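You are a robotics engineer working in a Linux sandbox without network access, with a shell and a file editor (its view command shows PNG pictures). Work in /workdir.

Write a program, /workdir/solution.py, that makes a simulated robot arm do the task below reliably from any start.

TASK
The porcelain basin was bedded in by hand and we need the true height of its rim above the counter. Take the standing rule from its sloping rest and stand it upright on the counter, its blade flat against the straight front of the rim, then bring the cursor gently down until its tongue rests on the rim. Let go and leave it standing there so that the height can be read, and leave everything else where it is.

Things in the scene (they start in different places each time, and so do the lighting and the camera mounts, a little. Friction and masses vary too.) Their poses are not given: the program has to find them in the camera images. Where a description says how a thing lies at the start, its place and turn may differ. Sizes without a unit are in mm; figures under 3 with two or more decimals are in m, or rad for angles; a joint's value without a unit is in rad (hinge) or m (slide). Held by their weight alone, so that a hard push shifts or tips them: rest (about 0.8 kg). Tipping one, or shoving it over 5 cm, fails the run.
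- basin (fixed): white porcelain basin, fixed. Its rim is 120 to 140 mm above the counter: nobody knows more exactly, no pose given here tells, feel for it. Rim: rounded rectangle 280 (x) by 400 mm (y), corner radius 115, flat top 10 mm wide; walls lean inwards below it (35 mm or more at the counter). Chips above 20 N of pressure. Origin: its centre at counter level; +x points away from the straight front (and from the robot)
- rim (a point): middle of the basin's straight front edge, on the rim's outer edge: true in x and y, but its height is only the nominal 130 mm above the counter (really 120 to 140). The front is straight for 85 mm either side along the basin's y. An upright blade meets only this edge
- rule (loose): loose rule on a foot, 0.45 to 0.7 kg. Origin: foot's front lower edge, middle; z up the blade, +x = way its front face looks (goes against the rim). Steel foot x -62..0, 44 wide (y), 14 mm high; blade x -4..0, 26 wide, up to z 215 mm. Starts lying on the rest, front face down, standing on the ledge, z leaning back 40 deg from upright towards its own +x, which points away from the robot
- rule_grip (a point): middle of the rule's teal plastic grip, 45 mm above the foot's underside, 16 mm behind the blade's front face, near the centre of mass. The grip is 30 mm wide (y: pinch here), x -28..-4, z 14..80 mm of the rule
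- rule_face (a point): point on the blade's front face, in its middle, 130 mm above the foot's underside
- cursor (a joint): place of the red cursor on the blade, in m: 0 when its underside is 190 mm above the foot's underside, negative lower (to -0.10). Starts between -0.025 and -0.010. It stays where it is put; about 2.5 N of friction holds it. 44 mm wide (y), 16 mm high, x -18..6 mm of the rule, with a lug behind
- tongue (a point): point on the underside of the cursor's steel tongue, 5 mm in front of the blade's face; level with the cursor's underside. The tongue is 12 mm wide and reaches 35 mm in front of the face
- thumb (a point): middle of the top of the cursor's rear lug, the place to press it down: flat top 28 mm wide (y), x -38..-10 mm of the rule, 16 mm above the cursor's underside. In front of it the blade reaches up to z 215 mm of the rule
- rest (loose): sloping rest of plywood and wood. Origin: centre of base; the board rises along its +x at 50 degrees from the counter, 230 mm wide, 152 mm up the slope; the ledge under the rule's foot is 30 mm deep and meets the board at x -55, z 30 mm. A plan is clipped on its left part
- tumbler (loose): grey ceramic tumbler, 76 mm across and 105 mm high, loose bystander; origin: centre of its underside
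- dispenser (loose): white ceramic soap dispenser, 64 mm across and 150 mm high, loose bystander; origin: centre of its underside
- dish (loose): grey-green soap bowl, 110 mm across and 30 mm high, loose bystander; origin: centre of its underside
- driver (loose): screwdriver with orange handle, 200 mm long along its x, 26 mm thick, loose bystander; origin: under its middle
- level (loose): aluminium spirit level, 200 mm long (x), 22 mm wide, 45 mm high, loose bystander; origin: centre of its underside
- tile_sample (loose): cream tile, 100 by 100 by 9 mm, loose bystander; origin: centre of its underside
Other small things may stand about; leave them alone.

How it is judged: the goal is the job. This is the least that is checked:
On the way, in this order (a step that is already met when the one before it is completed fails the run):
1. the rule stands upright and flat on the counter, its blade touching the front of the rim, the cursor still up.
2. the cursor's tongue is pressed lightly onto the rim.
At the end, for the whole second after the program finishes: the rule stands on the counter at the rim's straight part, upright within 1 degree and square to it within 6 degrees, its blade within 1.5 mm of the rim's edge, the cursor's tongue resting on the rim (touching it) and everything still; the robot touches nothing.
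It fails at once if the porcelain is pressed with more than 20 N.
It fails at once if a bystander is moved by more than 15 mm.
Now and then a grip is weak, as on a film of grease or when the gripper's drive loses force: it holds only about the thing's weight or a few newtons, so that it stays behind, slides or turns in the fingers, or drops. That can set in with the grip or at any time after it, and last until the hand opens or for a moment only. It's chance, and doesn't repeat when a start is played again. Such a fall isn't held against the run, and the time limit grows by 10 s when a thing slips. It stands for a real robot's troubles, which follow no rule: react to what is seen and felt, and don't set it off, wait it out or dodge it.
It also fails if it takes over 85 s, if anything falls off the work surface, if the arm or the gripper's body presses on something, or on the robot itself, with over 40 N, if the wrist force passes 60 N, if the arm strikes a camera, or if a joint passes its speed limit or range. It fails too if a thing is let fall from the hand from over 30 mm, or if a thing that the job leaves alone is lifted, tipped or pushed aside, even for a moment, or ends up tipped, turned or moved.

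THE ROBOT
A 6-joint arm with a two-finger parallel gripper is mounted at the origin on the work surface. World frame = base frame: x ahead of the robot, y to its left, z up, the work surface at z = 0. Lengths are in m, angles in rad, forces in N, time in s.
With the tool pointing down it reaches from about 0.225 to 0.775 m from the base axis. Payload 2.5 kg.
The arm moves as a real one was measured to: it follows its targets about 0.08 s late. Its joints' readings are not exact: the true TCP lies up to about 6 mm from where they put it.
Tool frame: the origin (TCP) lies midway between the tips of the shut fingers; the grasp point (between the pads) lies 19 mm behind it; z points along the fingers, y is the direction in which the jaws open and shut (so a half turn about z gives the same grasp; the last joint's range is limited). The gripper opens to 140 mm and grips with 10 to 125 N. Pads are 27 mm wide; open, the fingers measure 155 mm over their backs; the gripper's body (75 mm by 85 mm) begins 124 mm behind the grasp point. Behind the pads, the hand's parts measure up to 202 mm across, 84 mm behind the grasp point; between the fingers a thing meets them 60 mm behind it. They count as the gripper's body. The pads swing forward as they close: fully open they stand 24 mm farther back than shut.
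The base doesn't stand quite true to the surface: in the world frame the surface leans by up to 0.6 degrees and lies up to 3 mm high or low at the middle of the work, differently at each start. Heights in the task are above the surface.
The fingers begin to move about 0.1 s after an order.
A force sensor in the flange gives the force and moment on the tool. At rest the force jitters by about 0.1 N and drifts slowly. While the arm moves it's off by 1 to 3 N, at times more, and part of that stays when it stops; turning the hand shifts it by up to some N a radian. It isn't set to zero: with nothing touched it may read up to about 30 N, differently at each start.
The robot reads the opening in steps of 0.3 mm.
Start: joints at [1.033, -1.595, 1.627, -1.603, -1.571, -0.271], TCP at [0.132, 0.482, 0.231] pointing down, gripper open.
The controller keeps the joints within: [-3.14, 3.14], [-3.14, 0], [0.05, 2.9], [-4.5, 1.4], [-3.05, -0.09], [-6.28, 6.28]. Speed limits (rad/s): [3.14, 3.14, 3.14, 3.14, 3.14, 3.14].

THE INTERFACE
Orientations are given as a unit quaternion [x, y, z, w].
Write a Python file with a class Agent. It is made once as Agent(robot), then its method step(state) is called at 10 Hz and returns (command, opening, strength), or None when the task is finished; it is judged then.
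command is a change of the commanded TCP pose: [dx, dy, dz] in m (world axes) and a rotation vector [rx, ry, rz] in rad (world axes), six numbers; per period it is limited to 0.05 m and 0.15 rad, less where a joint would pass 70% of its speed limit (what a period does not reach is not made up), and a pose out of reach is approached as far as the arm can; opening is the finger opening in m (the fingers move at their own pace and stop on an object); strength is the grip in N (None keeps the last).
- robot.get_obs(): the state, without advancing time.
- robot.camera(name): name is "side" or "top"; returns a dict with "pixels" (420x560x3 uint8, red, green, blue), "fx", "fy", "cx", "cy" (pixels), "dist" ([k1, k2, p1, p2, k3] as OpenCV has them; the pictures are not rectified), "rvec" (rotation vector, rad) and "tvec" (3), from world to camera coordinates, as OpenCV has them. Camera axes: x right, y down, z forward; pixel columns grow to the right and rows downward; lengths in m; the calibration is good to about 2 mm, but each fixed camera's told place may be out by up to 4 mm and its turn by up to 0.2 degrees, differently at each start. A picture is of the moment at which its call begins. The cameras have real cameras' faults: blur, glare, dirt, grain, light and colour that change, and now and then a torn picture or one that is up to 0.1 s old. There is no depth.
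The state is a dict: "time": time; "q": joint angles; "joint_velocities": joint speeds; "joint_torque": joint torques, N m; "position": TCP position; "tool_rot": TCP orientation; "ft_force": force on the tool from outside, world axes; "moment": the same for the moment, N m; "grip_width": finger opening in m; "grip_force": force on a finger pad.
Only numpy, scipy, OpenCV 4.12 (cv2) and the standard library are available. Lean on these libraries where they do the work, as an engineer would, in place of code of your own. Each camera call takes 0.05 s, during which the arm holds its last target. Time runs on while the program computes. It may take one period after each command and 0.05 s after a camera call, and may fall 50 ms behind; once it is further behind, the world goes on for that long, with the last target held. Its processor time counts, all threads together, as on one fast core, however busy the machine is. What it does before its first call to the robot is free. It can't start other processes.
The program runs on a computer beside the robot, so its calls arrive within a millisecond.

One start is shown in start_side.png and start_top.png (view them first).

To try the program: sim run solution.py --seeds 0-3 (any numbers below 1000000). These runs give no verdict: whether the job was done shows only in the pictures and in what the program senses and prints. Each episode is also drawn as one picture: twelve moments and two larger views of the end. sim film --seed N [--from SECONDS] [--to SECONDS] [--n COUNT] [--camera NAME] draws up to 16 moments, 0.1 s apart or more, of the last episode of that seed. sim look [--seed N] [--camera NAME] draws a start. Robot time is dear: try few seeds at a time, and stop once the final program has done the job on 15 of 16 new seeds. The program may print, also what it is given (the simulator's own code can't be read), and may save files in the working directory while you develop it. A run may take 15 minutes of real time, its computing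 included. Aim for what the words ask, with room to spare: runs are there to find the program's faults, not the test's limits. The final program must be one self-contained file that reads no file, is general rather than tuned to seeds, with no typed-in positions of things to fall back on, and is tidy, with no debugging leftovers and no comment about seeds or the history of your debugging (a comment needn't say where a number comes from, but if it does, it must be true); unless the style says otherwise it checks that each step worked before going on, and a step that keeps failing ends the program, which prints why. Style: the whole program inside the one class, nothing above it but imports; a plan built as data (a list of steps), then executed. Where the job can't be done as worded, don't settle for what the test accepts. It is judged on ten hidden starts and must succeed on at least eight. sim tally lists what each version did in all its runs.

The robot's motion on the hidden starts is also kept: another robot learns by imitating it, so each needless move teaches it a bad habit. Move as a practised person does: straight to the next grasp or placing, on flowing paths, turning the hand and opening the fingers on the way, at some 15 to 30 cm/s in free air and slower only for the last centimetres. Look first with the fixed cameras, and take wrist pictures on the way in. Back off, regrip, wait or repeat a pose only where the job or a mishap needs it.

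View /workdir/start_side.png

View /workdir/start_top.png

```bash
cd /workdir; ls -la; sim --help; sim run --help; sim look --help; nproc; python3 -c "import sys;print(sys.version)"; pip list 2>/dev/null
```

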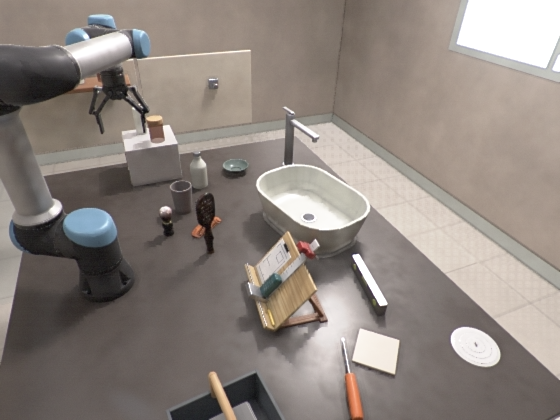

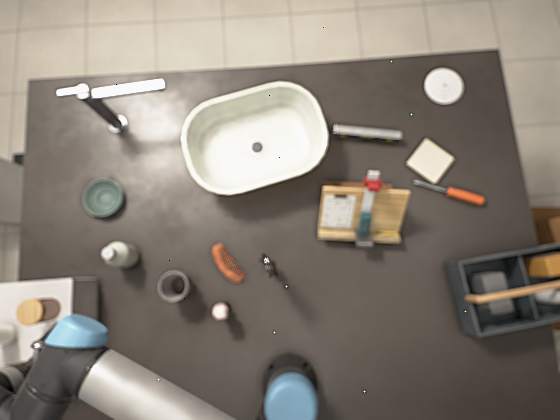

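```text
total 520
drwxr-xr-x  3 agent agent   4096 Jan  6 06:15 .
drwxr-xr-x 23 root  root    4096 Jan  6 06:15 ..
drwxr-xr-x  2 agent agent   4096 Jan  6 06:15 pics
-rw-r--r--  1 agent agent 285426 Jan  1  1970 start_side.png
-rw-r--r--  1 agent agent 230188 Jan  1  1970 start_top.png
usage: sim [-h] {run,look,film,tally} ...

positional arguments:
  {run,look,film,tally}

options:
  -h, --help            show this help message and exit
usage: sim run [-h] [--seeds SEEDS] [--film] program

positional arguments:
  program

options:
  -h, --help     show this help message and exit
  --seeds SEEDS
  --film
usage: sim look [-h] [--seed SEED] [--camera CAMERA]

options:
  -h, --help       show this help message and exit
  --seed SEED
  --camera CAMERA
4
3.13.15 (main, Aug  5 2026, 12:25:43) [GCC 15.3.0]
```

```bash
cd /workdir; sim film --help; sim tally; mkdir -p data; cat > grab.py <<'E'
import numpy as np, pickle, time, os
class Agent:
    def __init__(s, robot):
        s.r=robot
    def step(s, st):
        d={'st':st}
        for n in ('top','side'):
            d[n]=[s.r.camera(n) for _ in range(3)]
        k=len(os.listdir('/workdir/data'))
        pickle.dump(d,open(f'/workdir/data/g{k}.pkl','wb'))
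        print(k,st)
        for n in ('top','side'): print({a:b for a,b in d[n][0].items() if a!='pixels'})
        return None
E
sim run grab.py --seeds 0-1; ls data pics
```

```text
usage: sim film [-h] [--seed SEED] [--from START] [--to STOP] [--n N]
                [--camera CAMERA]

options:
  -h, --help       show this help message and exit
  --seed SEED
  --from START
  --to STOP
  --n N
  --camera CAMERA
no runs yet
seed 0: ran (1.6 s)
  peaks (forces smoothed over 0.04 s; joint_speed as a share of its limit): {'wrist_N': 0.02, 'joint_speed': 0.0}
  printed:
    0 {'time': 0.0, 'q': array([ 1.032684, -1.594512,  1.627236, -1.603488, -1.5708  , -0.271344]), 'joint_velocities': array([ 6.48913264e-04, -2.48127116e-04, -7.41776555e-04, -2.62376304e-04,
           -5.14096548e-04,  3.81953078e-05]), 'joint_torque': array([ 4.10594885e-02, -2.26667482e+01, -2.36633947e+01, -2.65696085e+00,
           -2.07629141e-02,  1.85003717e-02]), 'position': array([0.13181764, 0.48230222, 0.23118574]), 'tool_rot': array([ 7.94863339e-01,  6.06788490e-01, -1.43239793e-05,  7.71052160e-06]), 'ft_force': array([  8.97040722,  16.8856811 , -28.26084102]), 'moment': array([ 0.44197608, -0.54064101, -0.18222315]), 'grip_force': 0.0, 'grip_width': 0.140112}
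    {'fx': 419.3, 'fy': 419.3, 'cx': 281.16249999999997, 'cy': 184.29999999999998, 'dist': array([ 0.16, -0.22,  0.  ,  0.  ,  0.  ]), 'rvec': array([ 2.07587784, -2.12607463,  0.23010871]), 'tvec': array([-5.44439348e-04,  5.47786008e-01,  1.15703709e+00])}
    {'fx': 381.72749999999996, 'fy': 380.73875, 'cx': 271.27500000000003, 'cy': 211.62625, 'dist': array([-0.05142,  0.05377, -0.00019,  0.00067, -0.01749]), 'rvec': array([ 2.13130493, -0.45487903,  0.24883589]), 'tvec': array([-0.49334458,  0.22671321,  1.07299612])}
seed 1: ran (1.6 s)
  peaks (forces smoothed over 0.04 s; joint_speed as a share of its limit): {'wrist_N': 0.03, 'joint_speed': 0.0}
  printed:
    1 {'time': 0.0, 'q': array([ 1.032708, -1.594488,  1.6272  , -1.603512, -1.5708  , -0.271284]), 'joint_velocities': array([-0.0002427 ,  0.00012887, -0.00062816, -0.00010001,  0.00130309,
            0.00066082]), 'joint_torque': array([-1.89467522e-01, -2.23238975e+01, -2.36648256e+01, -2.66827876e+00,
            2.30246153e-02,  4.30813267e-02]), 'position': array([0.13181772, 0.4823249 , 0.23119428]), 'tool_rot': array([7.94874261e-01, 6.06774182e-01, 2.38755006e-06, 1.02265468e-06]), 'ft_force': array([  2.4163579 , -16.35103752,  -7.2942777 ]), 'moment': array([-0.18357591,  0.05641508, -0.17974341]), 'grip_force': 0.0, 'grip_width': 0.140112}
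    {'fx': 419.3, 'fy': 419.3, 'cx': 281.16249999999997, 'cy': 184.29999999999998, 'dist': array([ 0.16, -0.22,  0.  ,  0.  ,  0.  ]), 'rvec': array([ 2.05985499, -2.1436772 ,  0.23158255]), 'tvec': array([0.02133565, 0.54685358, 1.17977042])}
    {'fx': 381.72749999999996, 'fy': 380.73875, 'cx': 271.27500000000003, 'cy': 211.62625, 'dist': array([-0.05142,  0.05377, -0.00019,  0.00067, -0.01749]), 'rvec': array([ 2.14053511, -0.49934652,  0.21741082]), 'tvec': array([-0.47624652,  0.25145459,  1.07494951])}
2 run
data:
g0.pkl
g1.pkl

pics:
```

```bash
cd /workdir; sim run grab.py --seeds 2-15 | grep -c ran; ls pics data; cat > mont.py <<'E'
import pickle,cv2,numpy as np
for n in('top','side'):
  for b in (0,1):
    im=[pickle.load(open(f'data/g{k}.pkl','rb'))[n][0]['pixels'][...,::-1] for k in range(b*8,b*8+8)]
    im.append(im[0]*0)
    cv2.imwrite(f'pics/m_{n}{b}.png',np.vstack([np.hstack(im[i*3:i*3+3]) for i in range(3)]))
E
python3 mont.py
```

View /workdir/pics/m_top0.png

View /workdir/pics/m_side0.png

View /workdir/pics/m_top1.png

View /workdir/pics/m_side1.png

```text
14
data:
g0.pkl
g1.pkl
g10.pkl
g11.pkl
g12.pkl
g13.pkl
g14.pkl
g15.pkl
g2.pkl
g3.pkl
g4.pkl
g5.pkl
g6.pkl
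g7.pkl
g8.pkl
g9.pkl

pics:
```

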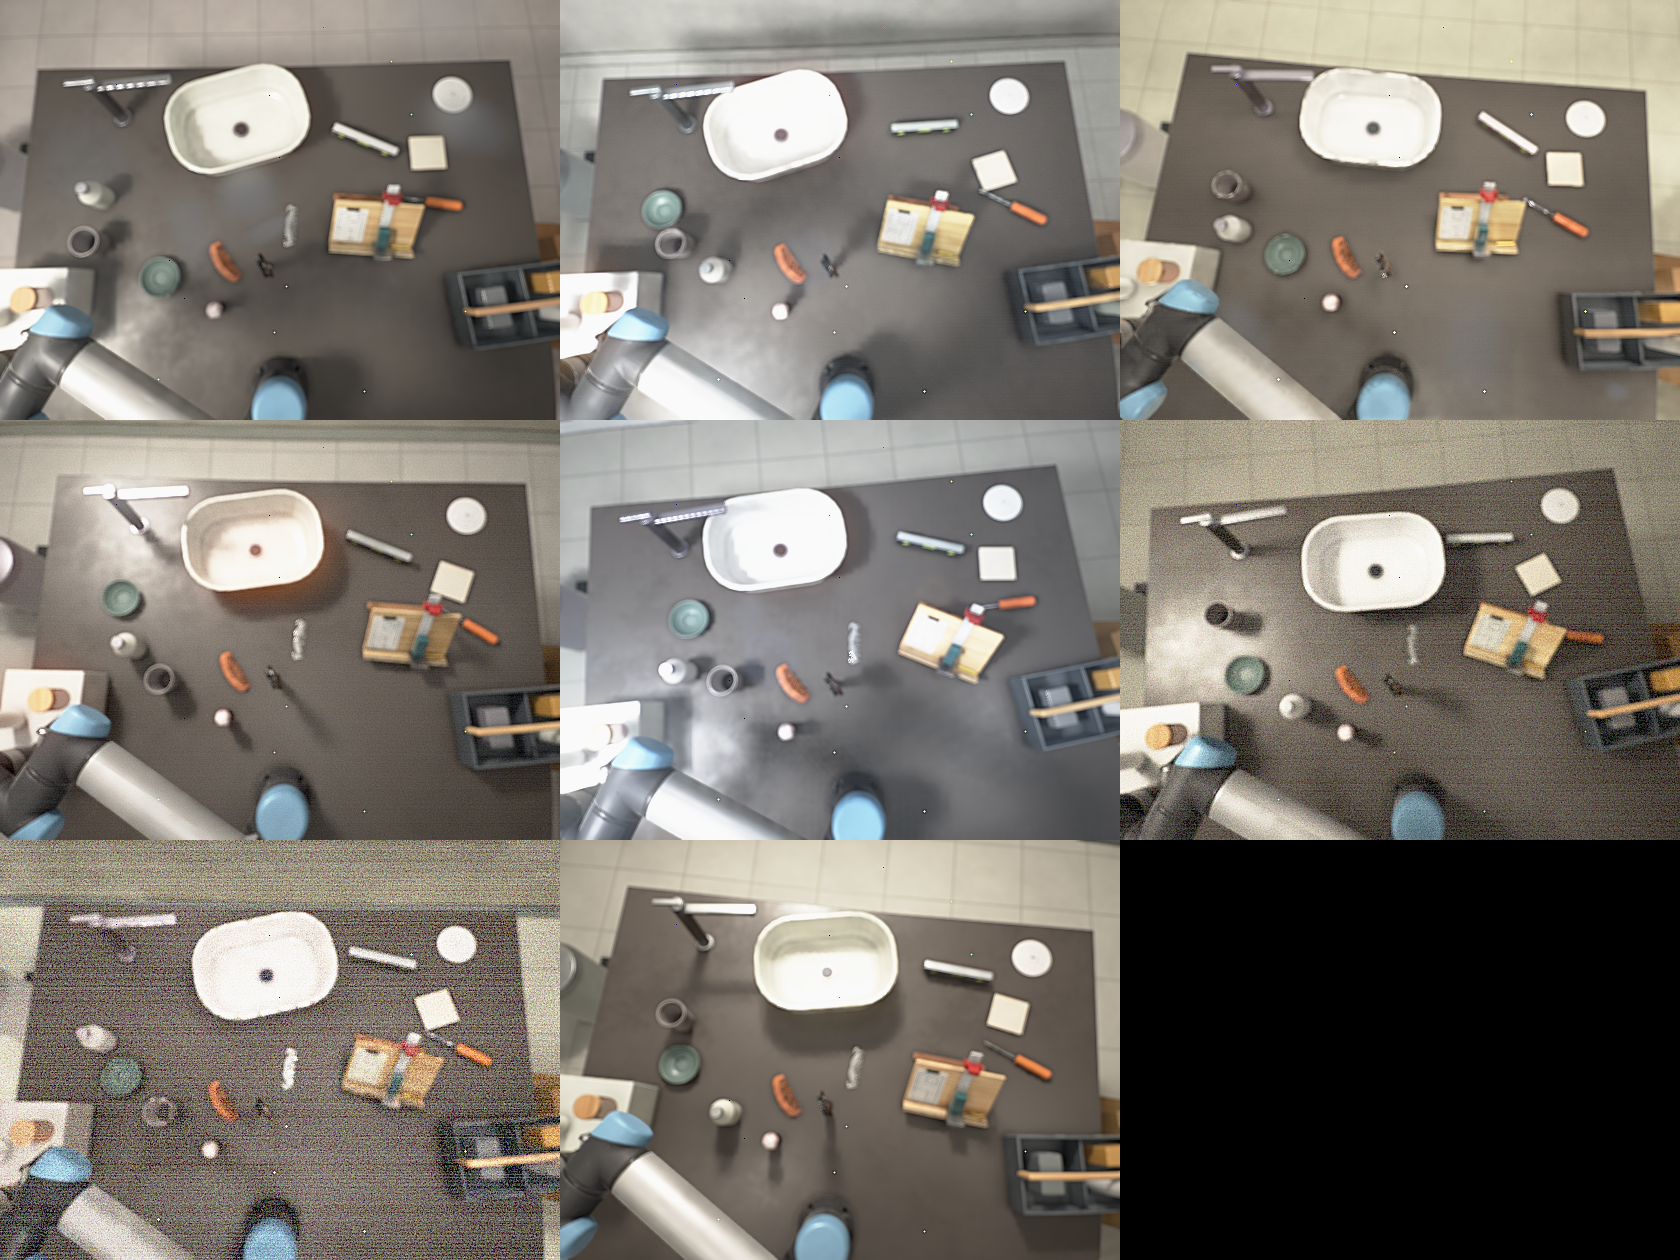

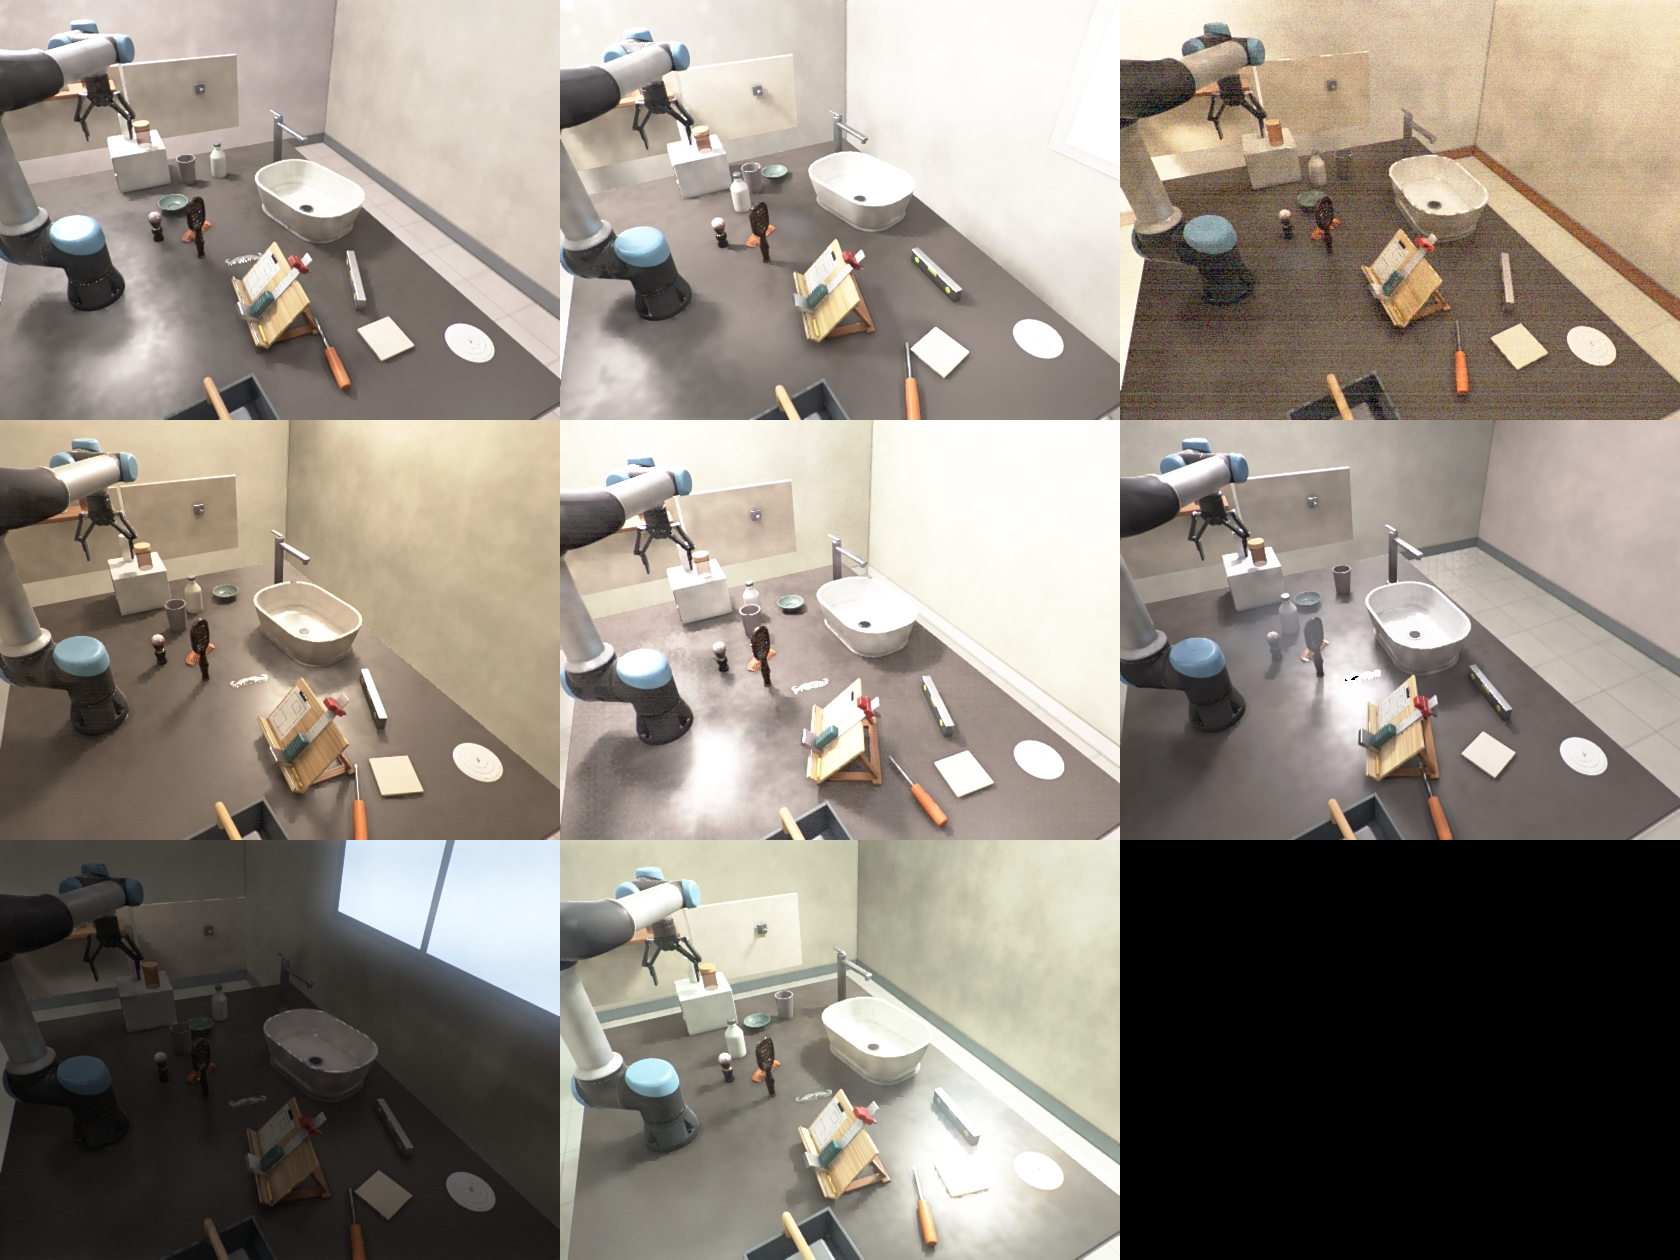

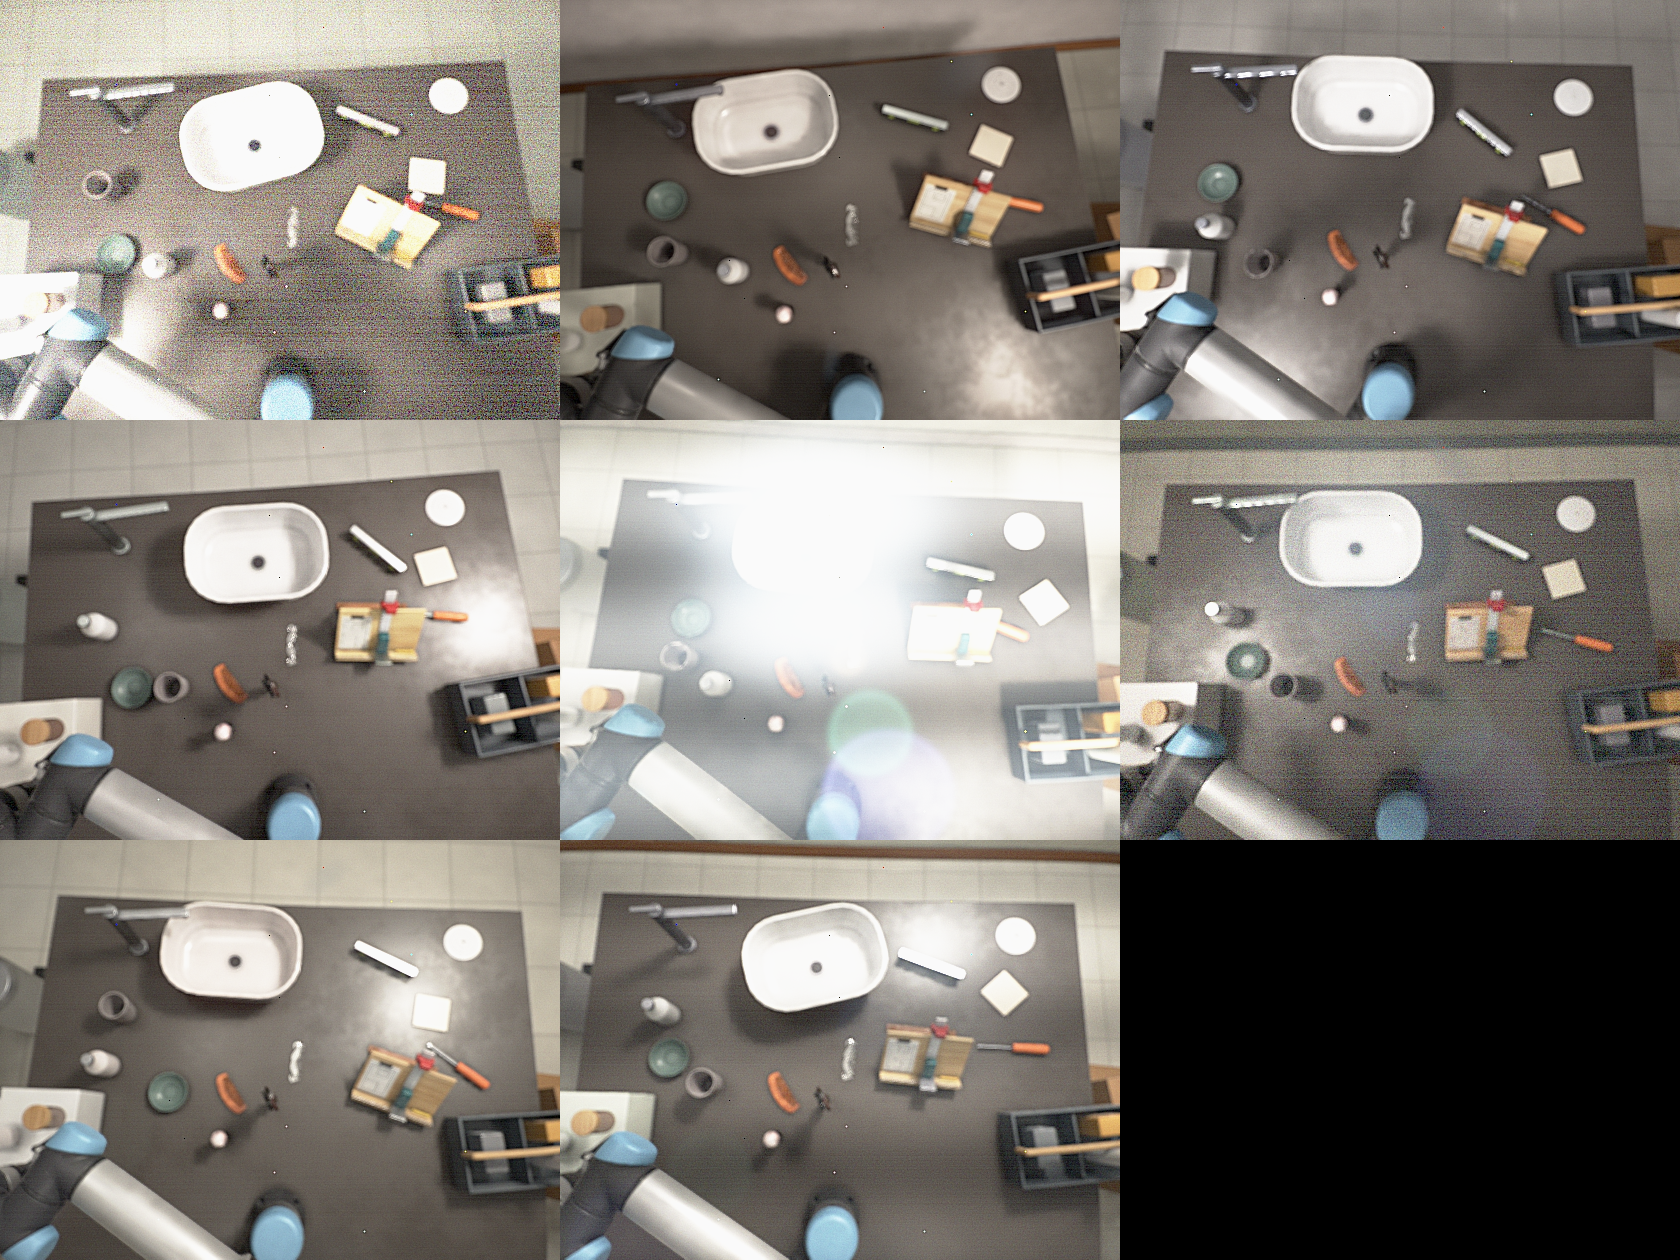

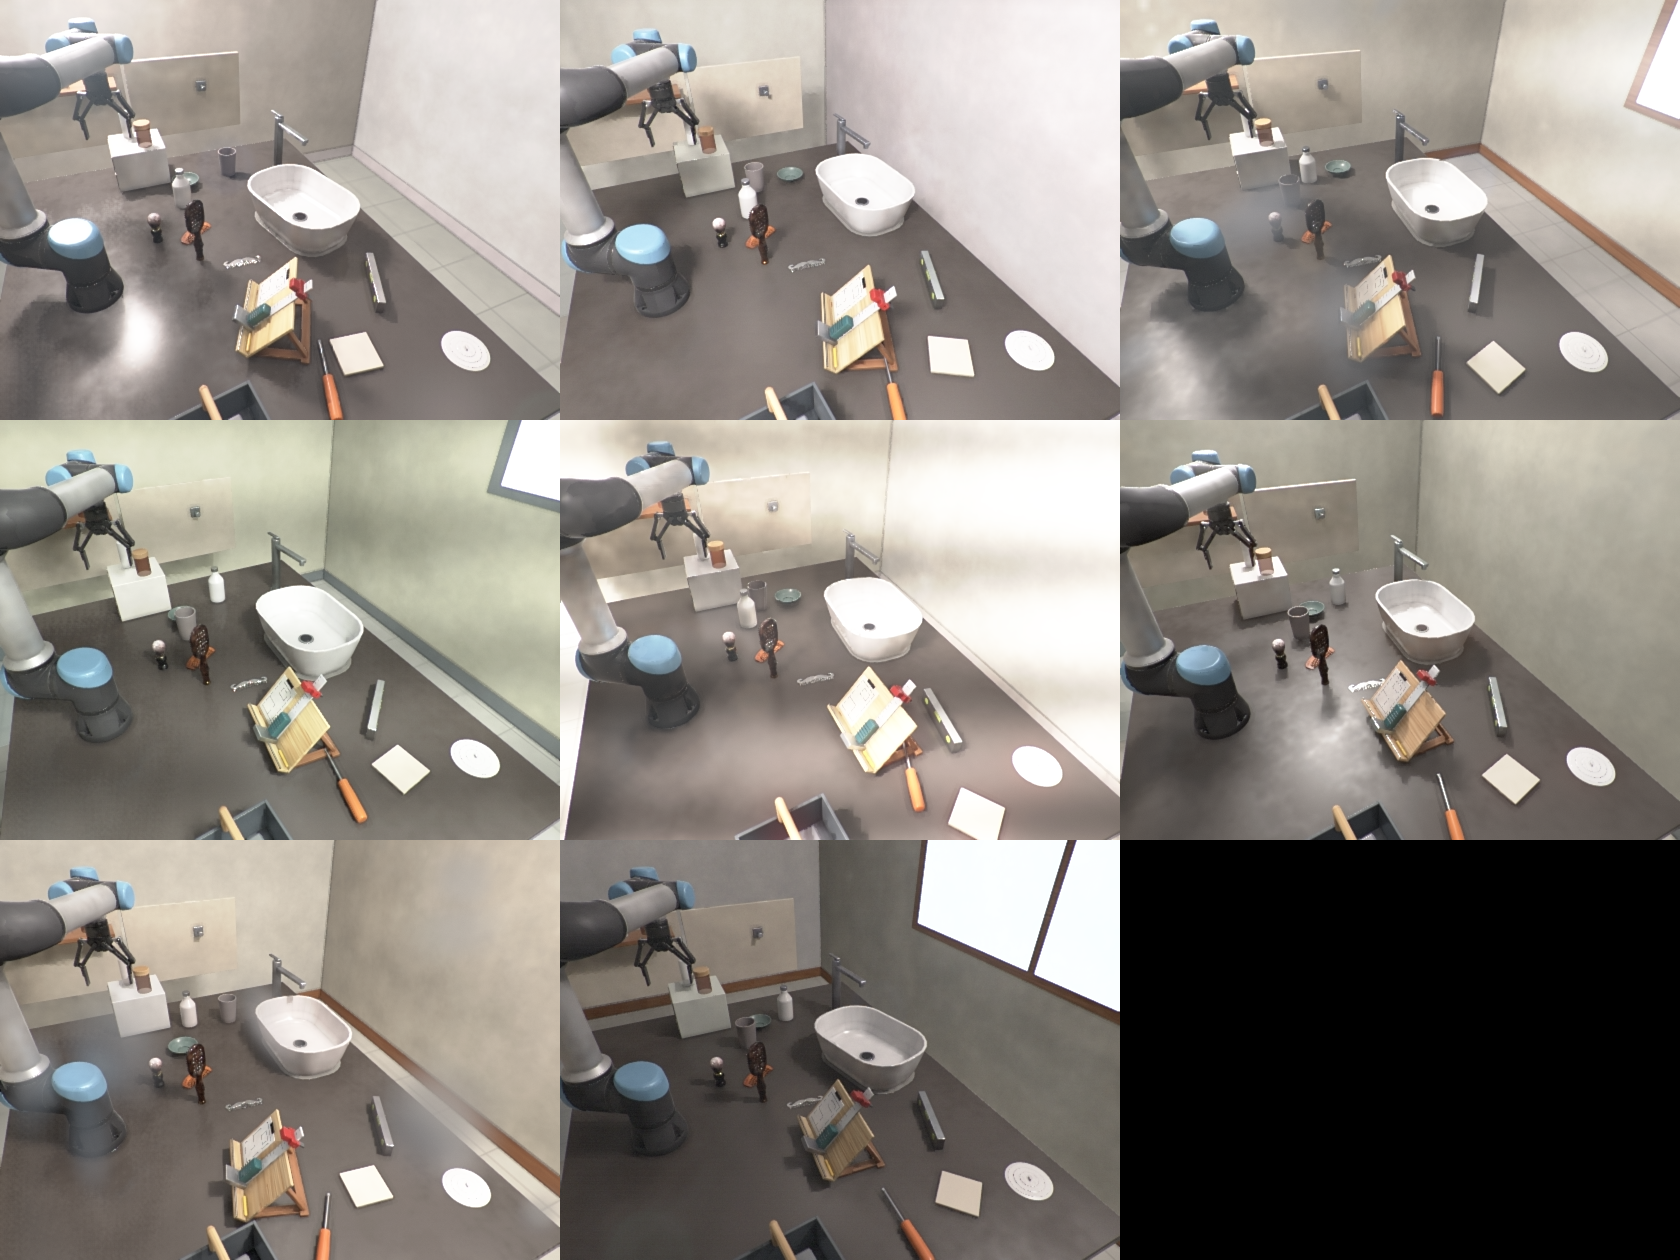

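```bash
cd /workdir; cat > z.py <<'E'
import pickle,cv2,numpy as np
o=[]
for k,(a,b) in ((11,((325,160),(235,235))),(9,((340,160),(240,255)))):
    d=pickle.load(open(f'data/g{k}.pkl','rb'))
    r=[]
    for n,(x,y) in (('top',a),('side',b)):
        im=np.mean([c['pixels'] for c in d[n]],0).astype(np.uint8)[y:y+125,x:x+125,::-1]
        r.append(cv2.resize(im,None,fx=6,fy=6,interpolation=cv2.INTER_CUBIC))
    o.append(np.hstack(r))
cv2.imwrite('pics/z.png',np.vstack(o))
for n in ('top','side'):
    c=d[n][0];R=cv2.Rodrigues(c['rvec'])[0];print(n,-R.T@c['tvec'])
o=[]
for k in (11,12):
    d=pickle.load(open(f'data/g{k}.pkl','rb'))
    r=[]
    for n,(x,y) in (('top',(160,50)),('side',(220,120))):
        im=np.mean([c['pixels'] for c in d[n]],0).astype(np.uint8)[y:y+150,x:x+180,::-1]
        r.append(cv2.resize(im,None,fx=4,fy=4,interpolation=cv2.INTER_CUBIC))
    o.append(np.hstack(r))
cv2.imwrite('pics/z2.png',np.vstack(o))
E
python3 z.py
```

View /workdir/pics/z.png

View /workdir/pics/z2.png

```text
top [0.2979789  0.01135293 1.26425563]
side [ 0.15104943 -0.88513126  0.83549113]
```

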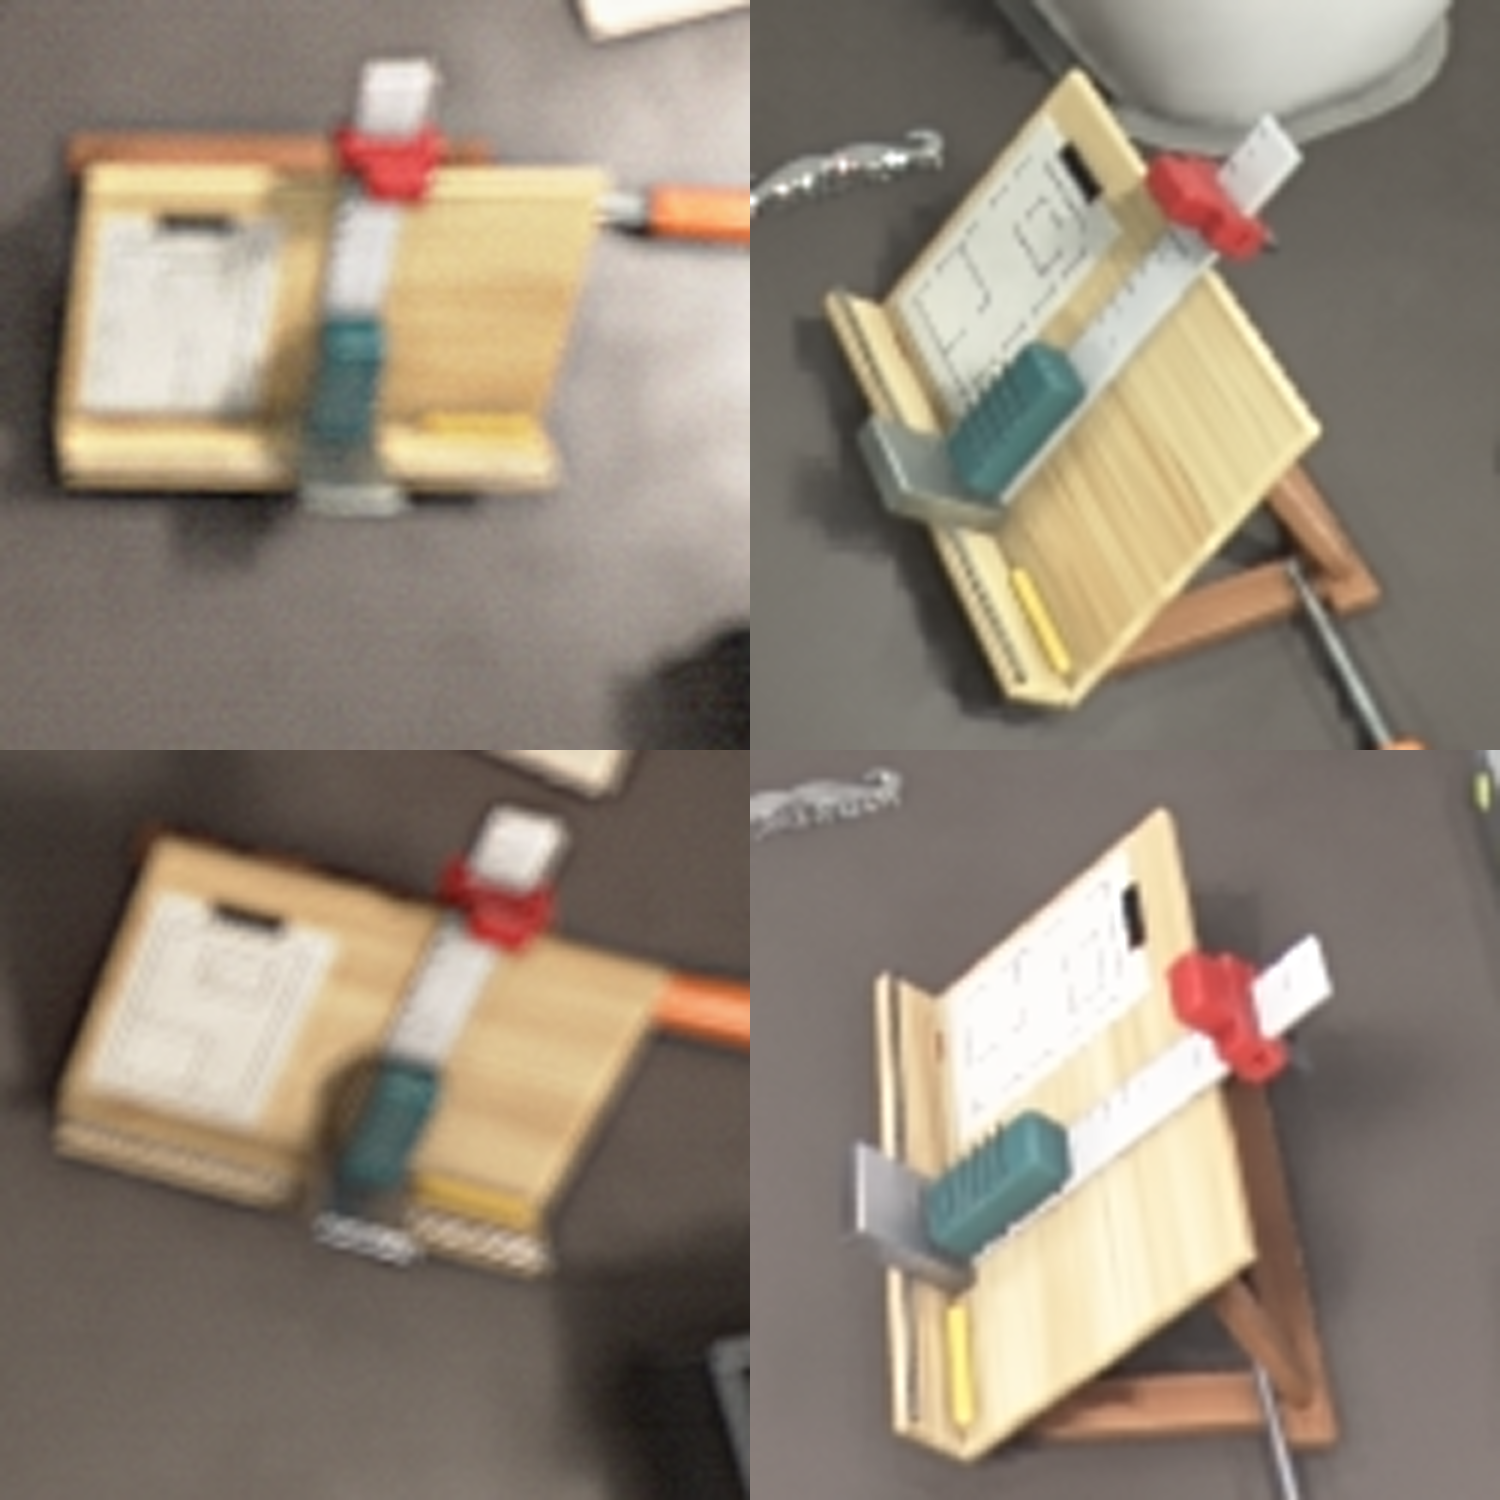

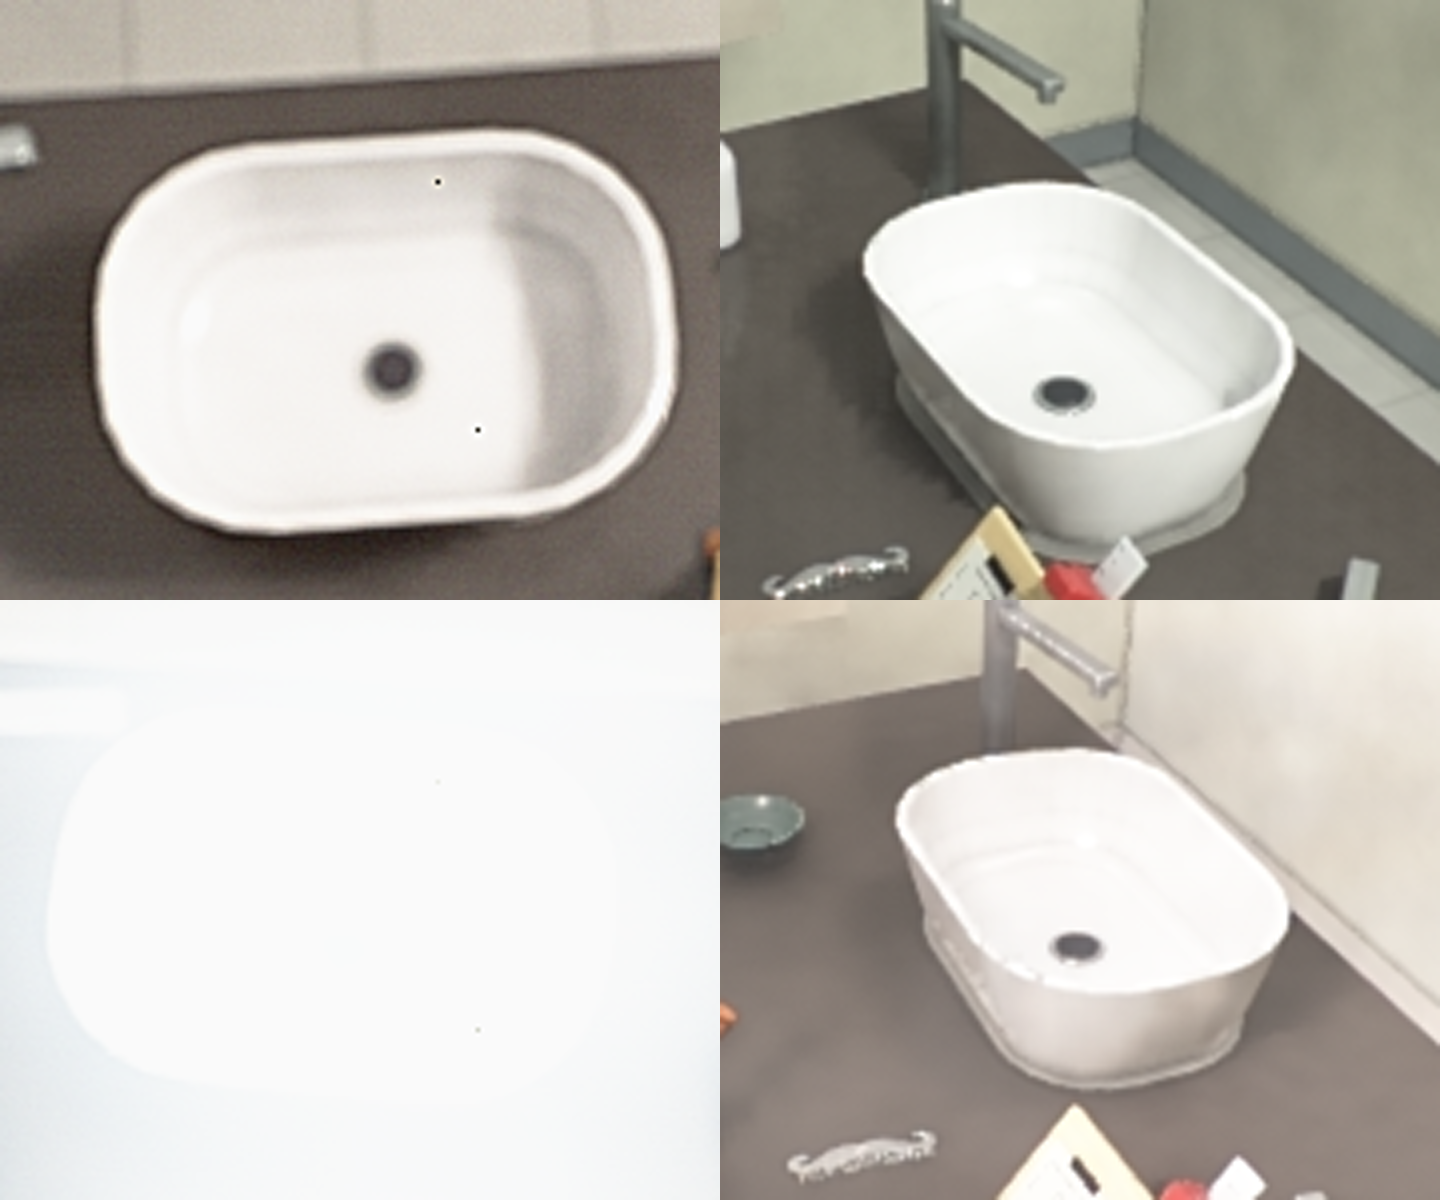

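```bash
cd /workdir; cat > c.py <<'E'
import pickle,cv2,numpy as np
def maps(im):
    im=cv2.GaussianBlur(im,(0,0),0.8)
    l=np.log(im+12)
    mid=(im.max(2)<245)
    l-=np.median((l-l.mean(2,keepdims=True))[mid],0)
    r,g,b=l.transpose(2,0,1)
    return np.minimum(g-r,1.3*(b-r)), r-g-1.5*np.abs(g-b)
rows=[]
for k in range(16):
    d=pickle.load(open(f'data/g{k}.pkl','rb'));r=[]
    for n,(x,y) in (('top',(310,150)),('side',(220,220))):
        im=np.median([c['pixels'] for c in d[n]],0).astype(np.float32)
        t,rd=maps(im)
        v=np.dstack([t*0,np.clip(t/0.5,0,1),np.clip(rd/0.8,0,1)])*255
        r+= [im[y:y+140,x:x+140,::-1],v[y:y+140,x:x+140]]
    rows.append(np.hstack(r))
o=np.hstack([np.vstack(rows[:8]),np.vstack(rows[8:])]).astype(np.uint8)
cv2.imwrite('pics/z.png',cv2.resize(o,None,fx=1.5,fy=1.5))
def ray(c,uv):
    R=cv2.Rodrigues(c['rvec'])[0];K=np.array([[c['fx'],0,c['cx']],[0,c['fy'],c['cy']],[0,0,1]])
    p=cv2.undistortPoints(np.array([[uv]],float),K,c['dist'])[0,0]
    v=R.T@np.r_[p,1];return -R.T@c['tvec'],v/np.linalg.norm(v)
def tri(k,a,b):
    d=pickle.load(open(f'data/g{k}.pkl','rb'));A=0;B=0
    for c,uv in((d['top'][0],a),(d['side'][0],b)):
        o,v=ray(c,uv);M=np.eye(3)-np.outer(v,v);A=A+M;B=B+M@o
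    return np.linalg.solve(A,B).round(3)
print('brush',tri(0,(264,264),(197,197)),'shave',tri(0,(214,310),(154,213)),'jar',tri(0,(24,298),(142,124)),'drain',tri(0,(241,129),(306,208)),'mous',tri(0,(290,227),(243,260)),'comb',tri(0,(226,262),(196,232)))
E
python3 c.py
```

View /workdir/pics/z.png

```text
brush [0.319 0.031 0.217] shave [0.208 0.167 0.108] jar [0.256 0.568 0.255] drain [0.731 0.107 0.024] mous [ 0.429 -0.037 -0.004] comb [0.331 0.152 0.005]
```

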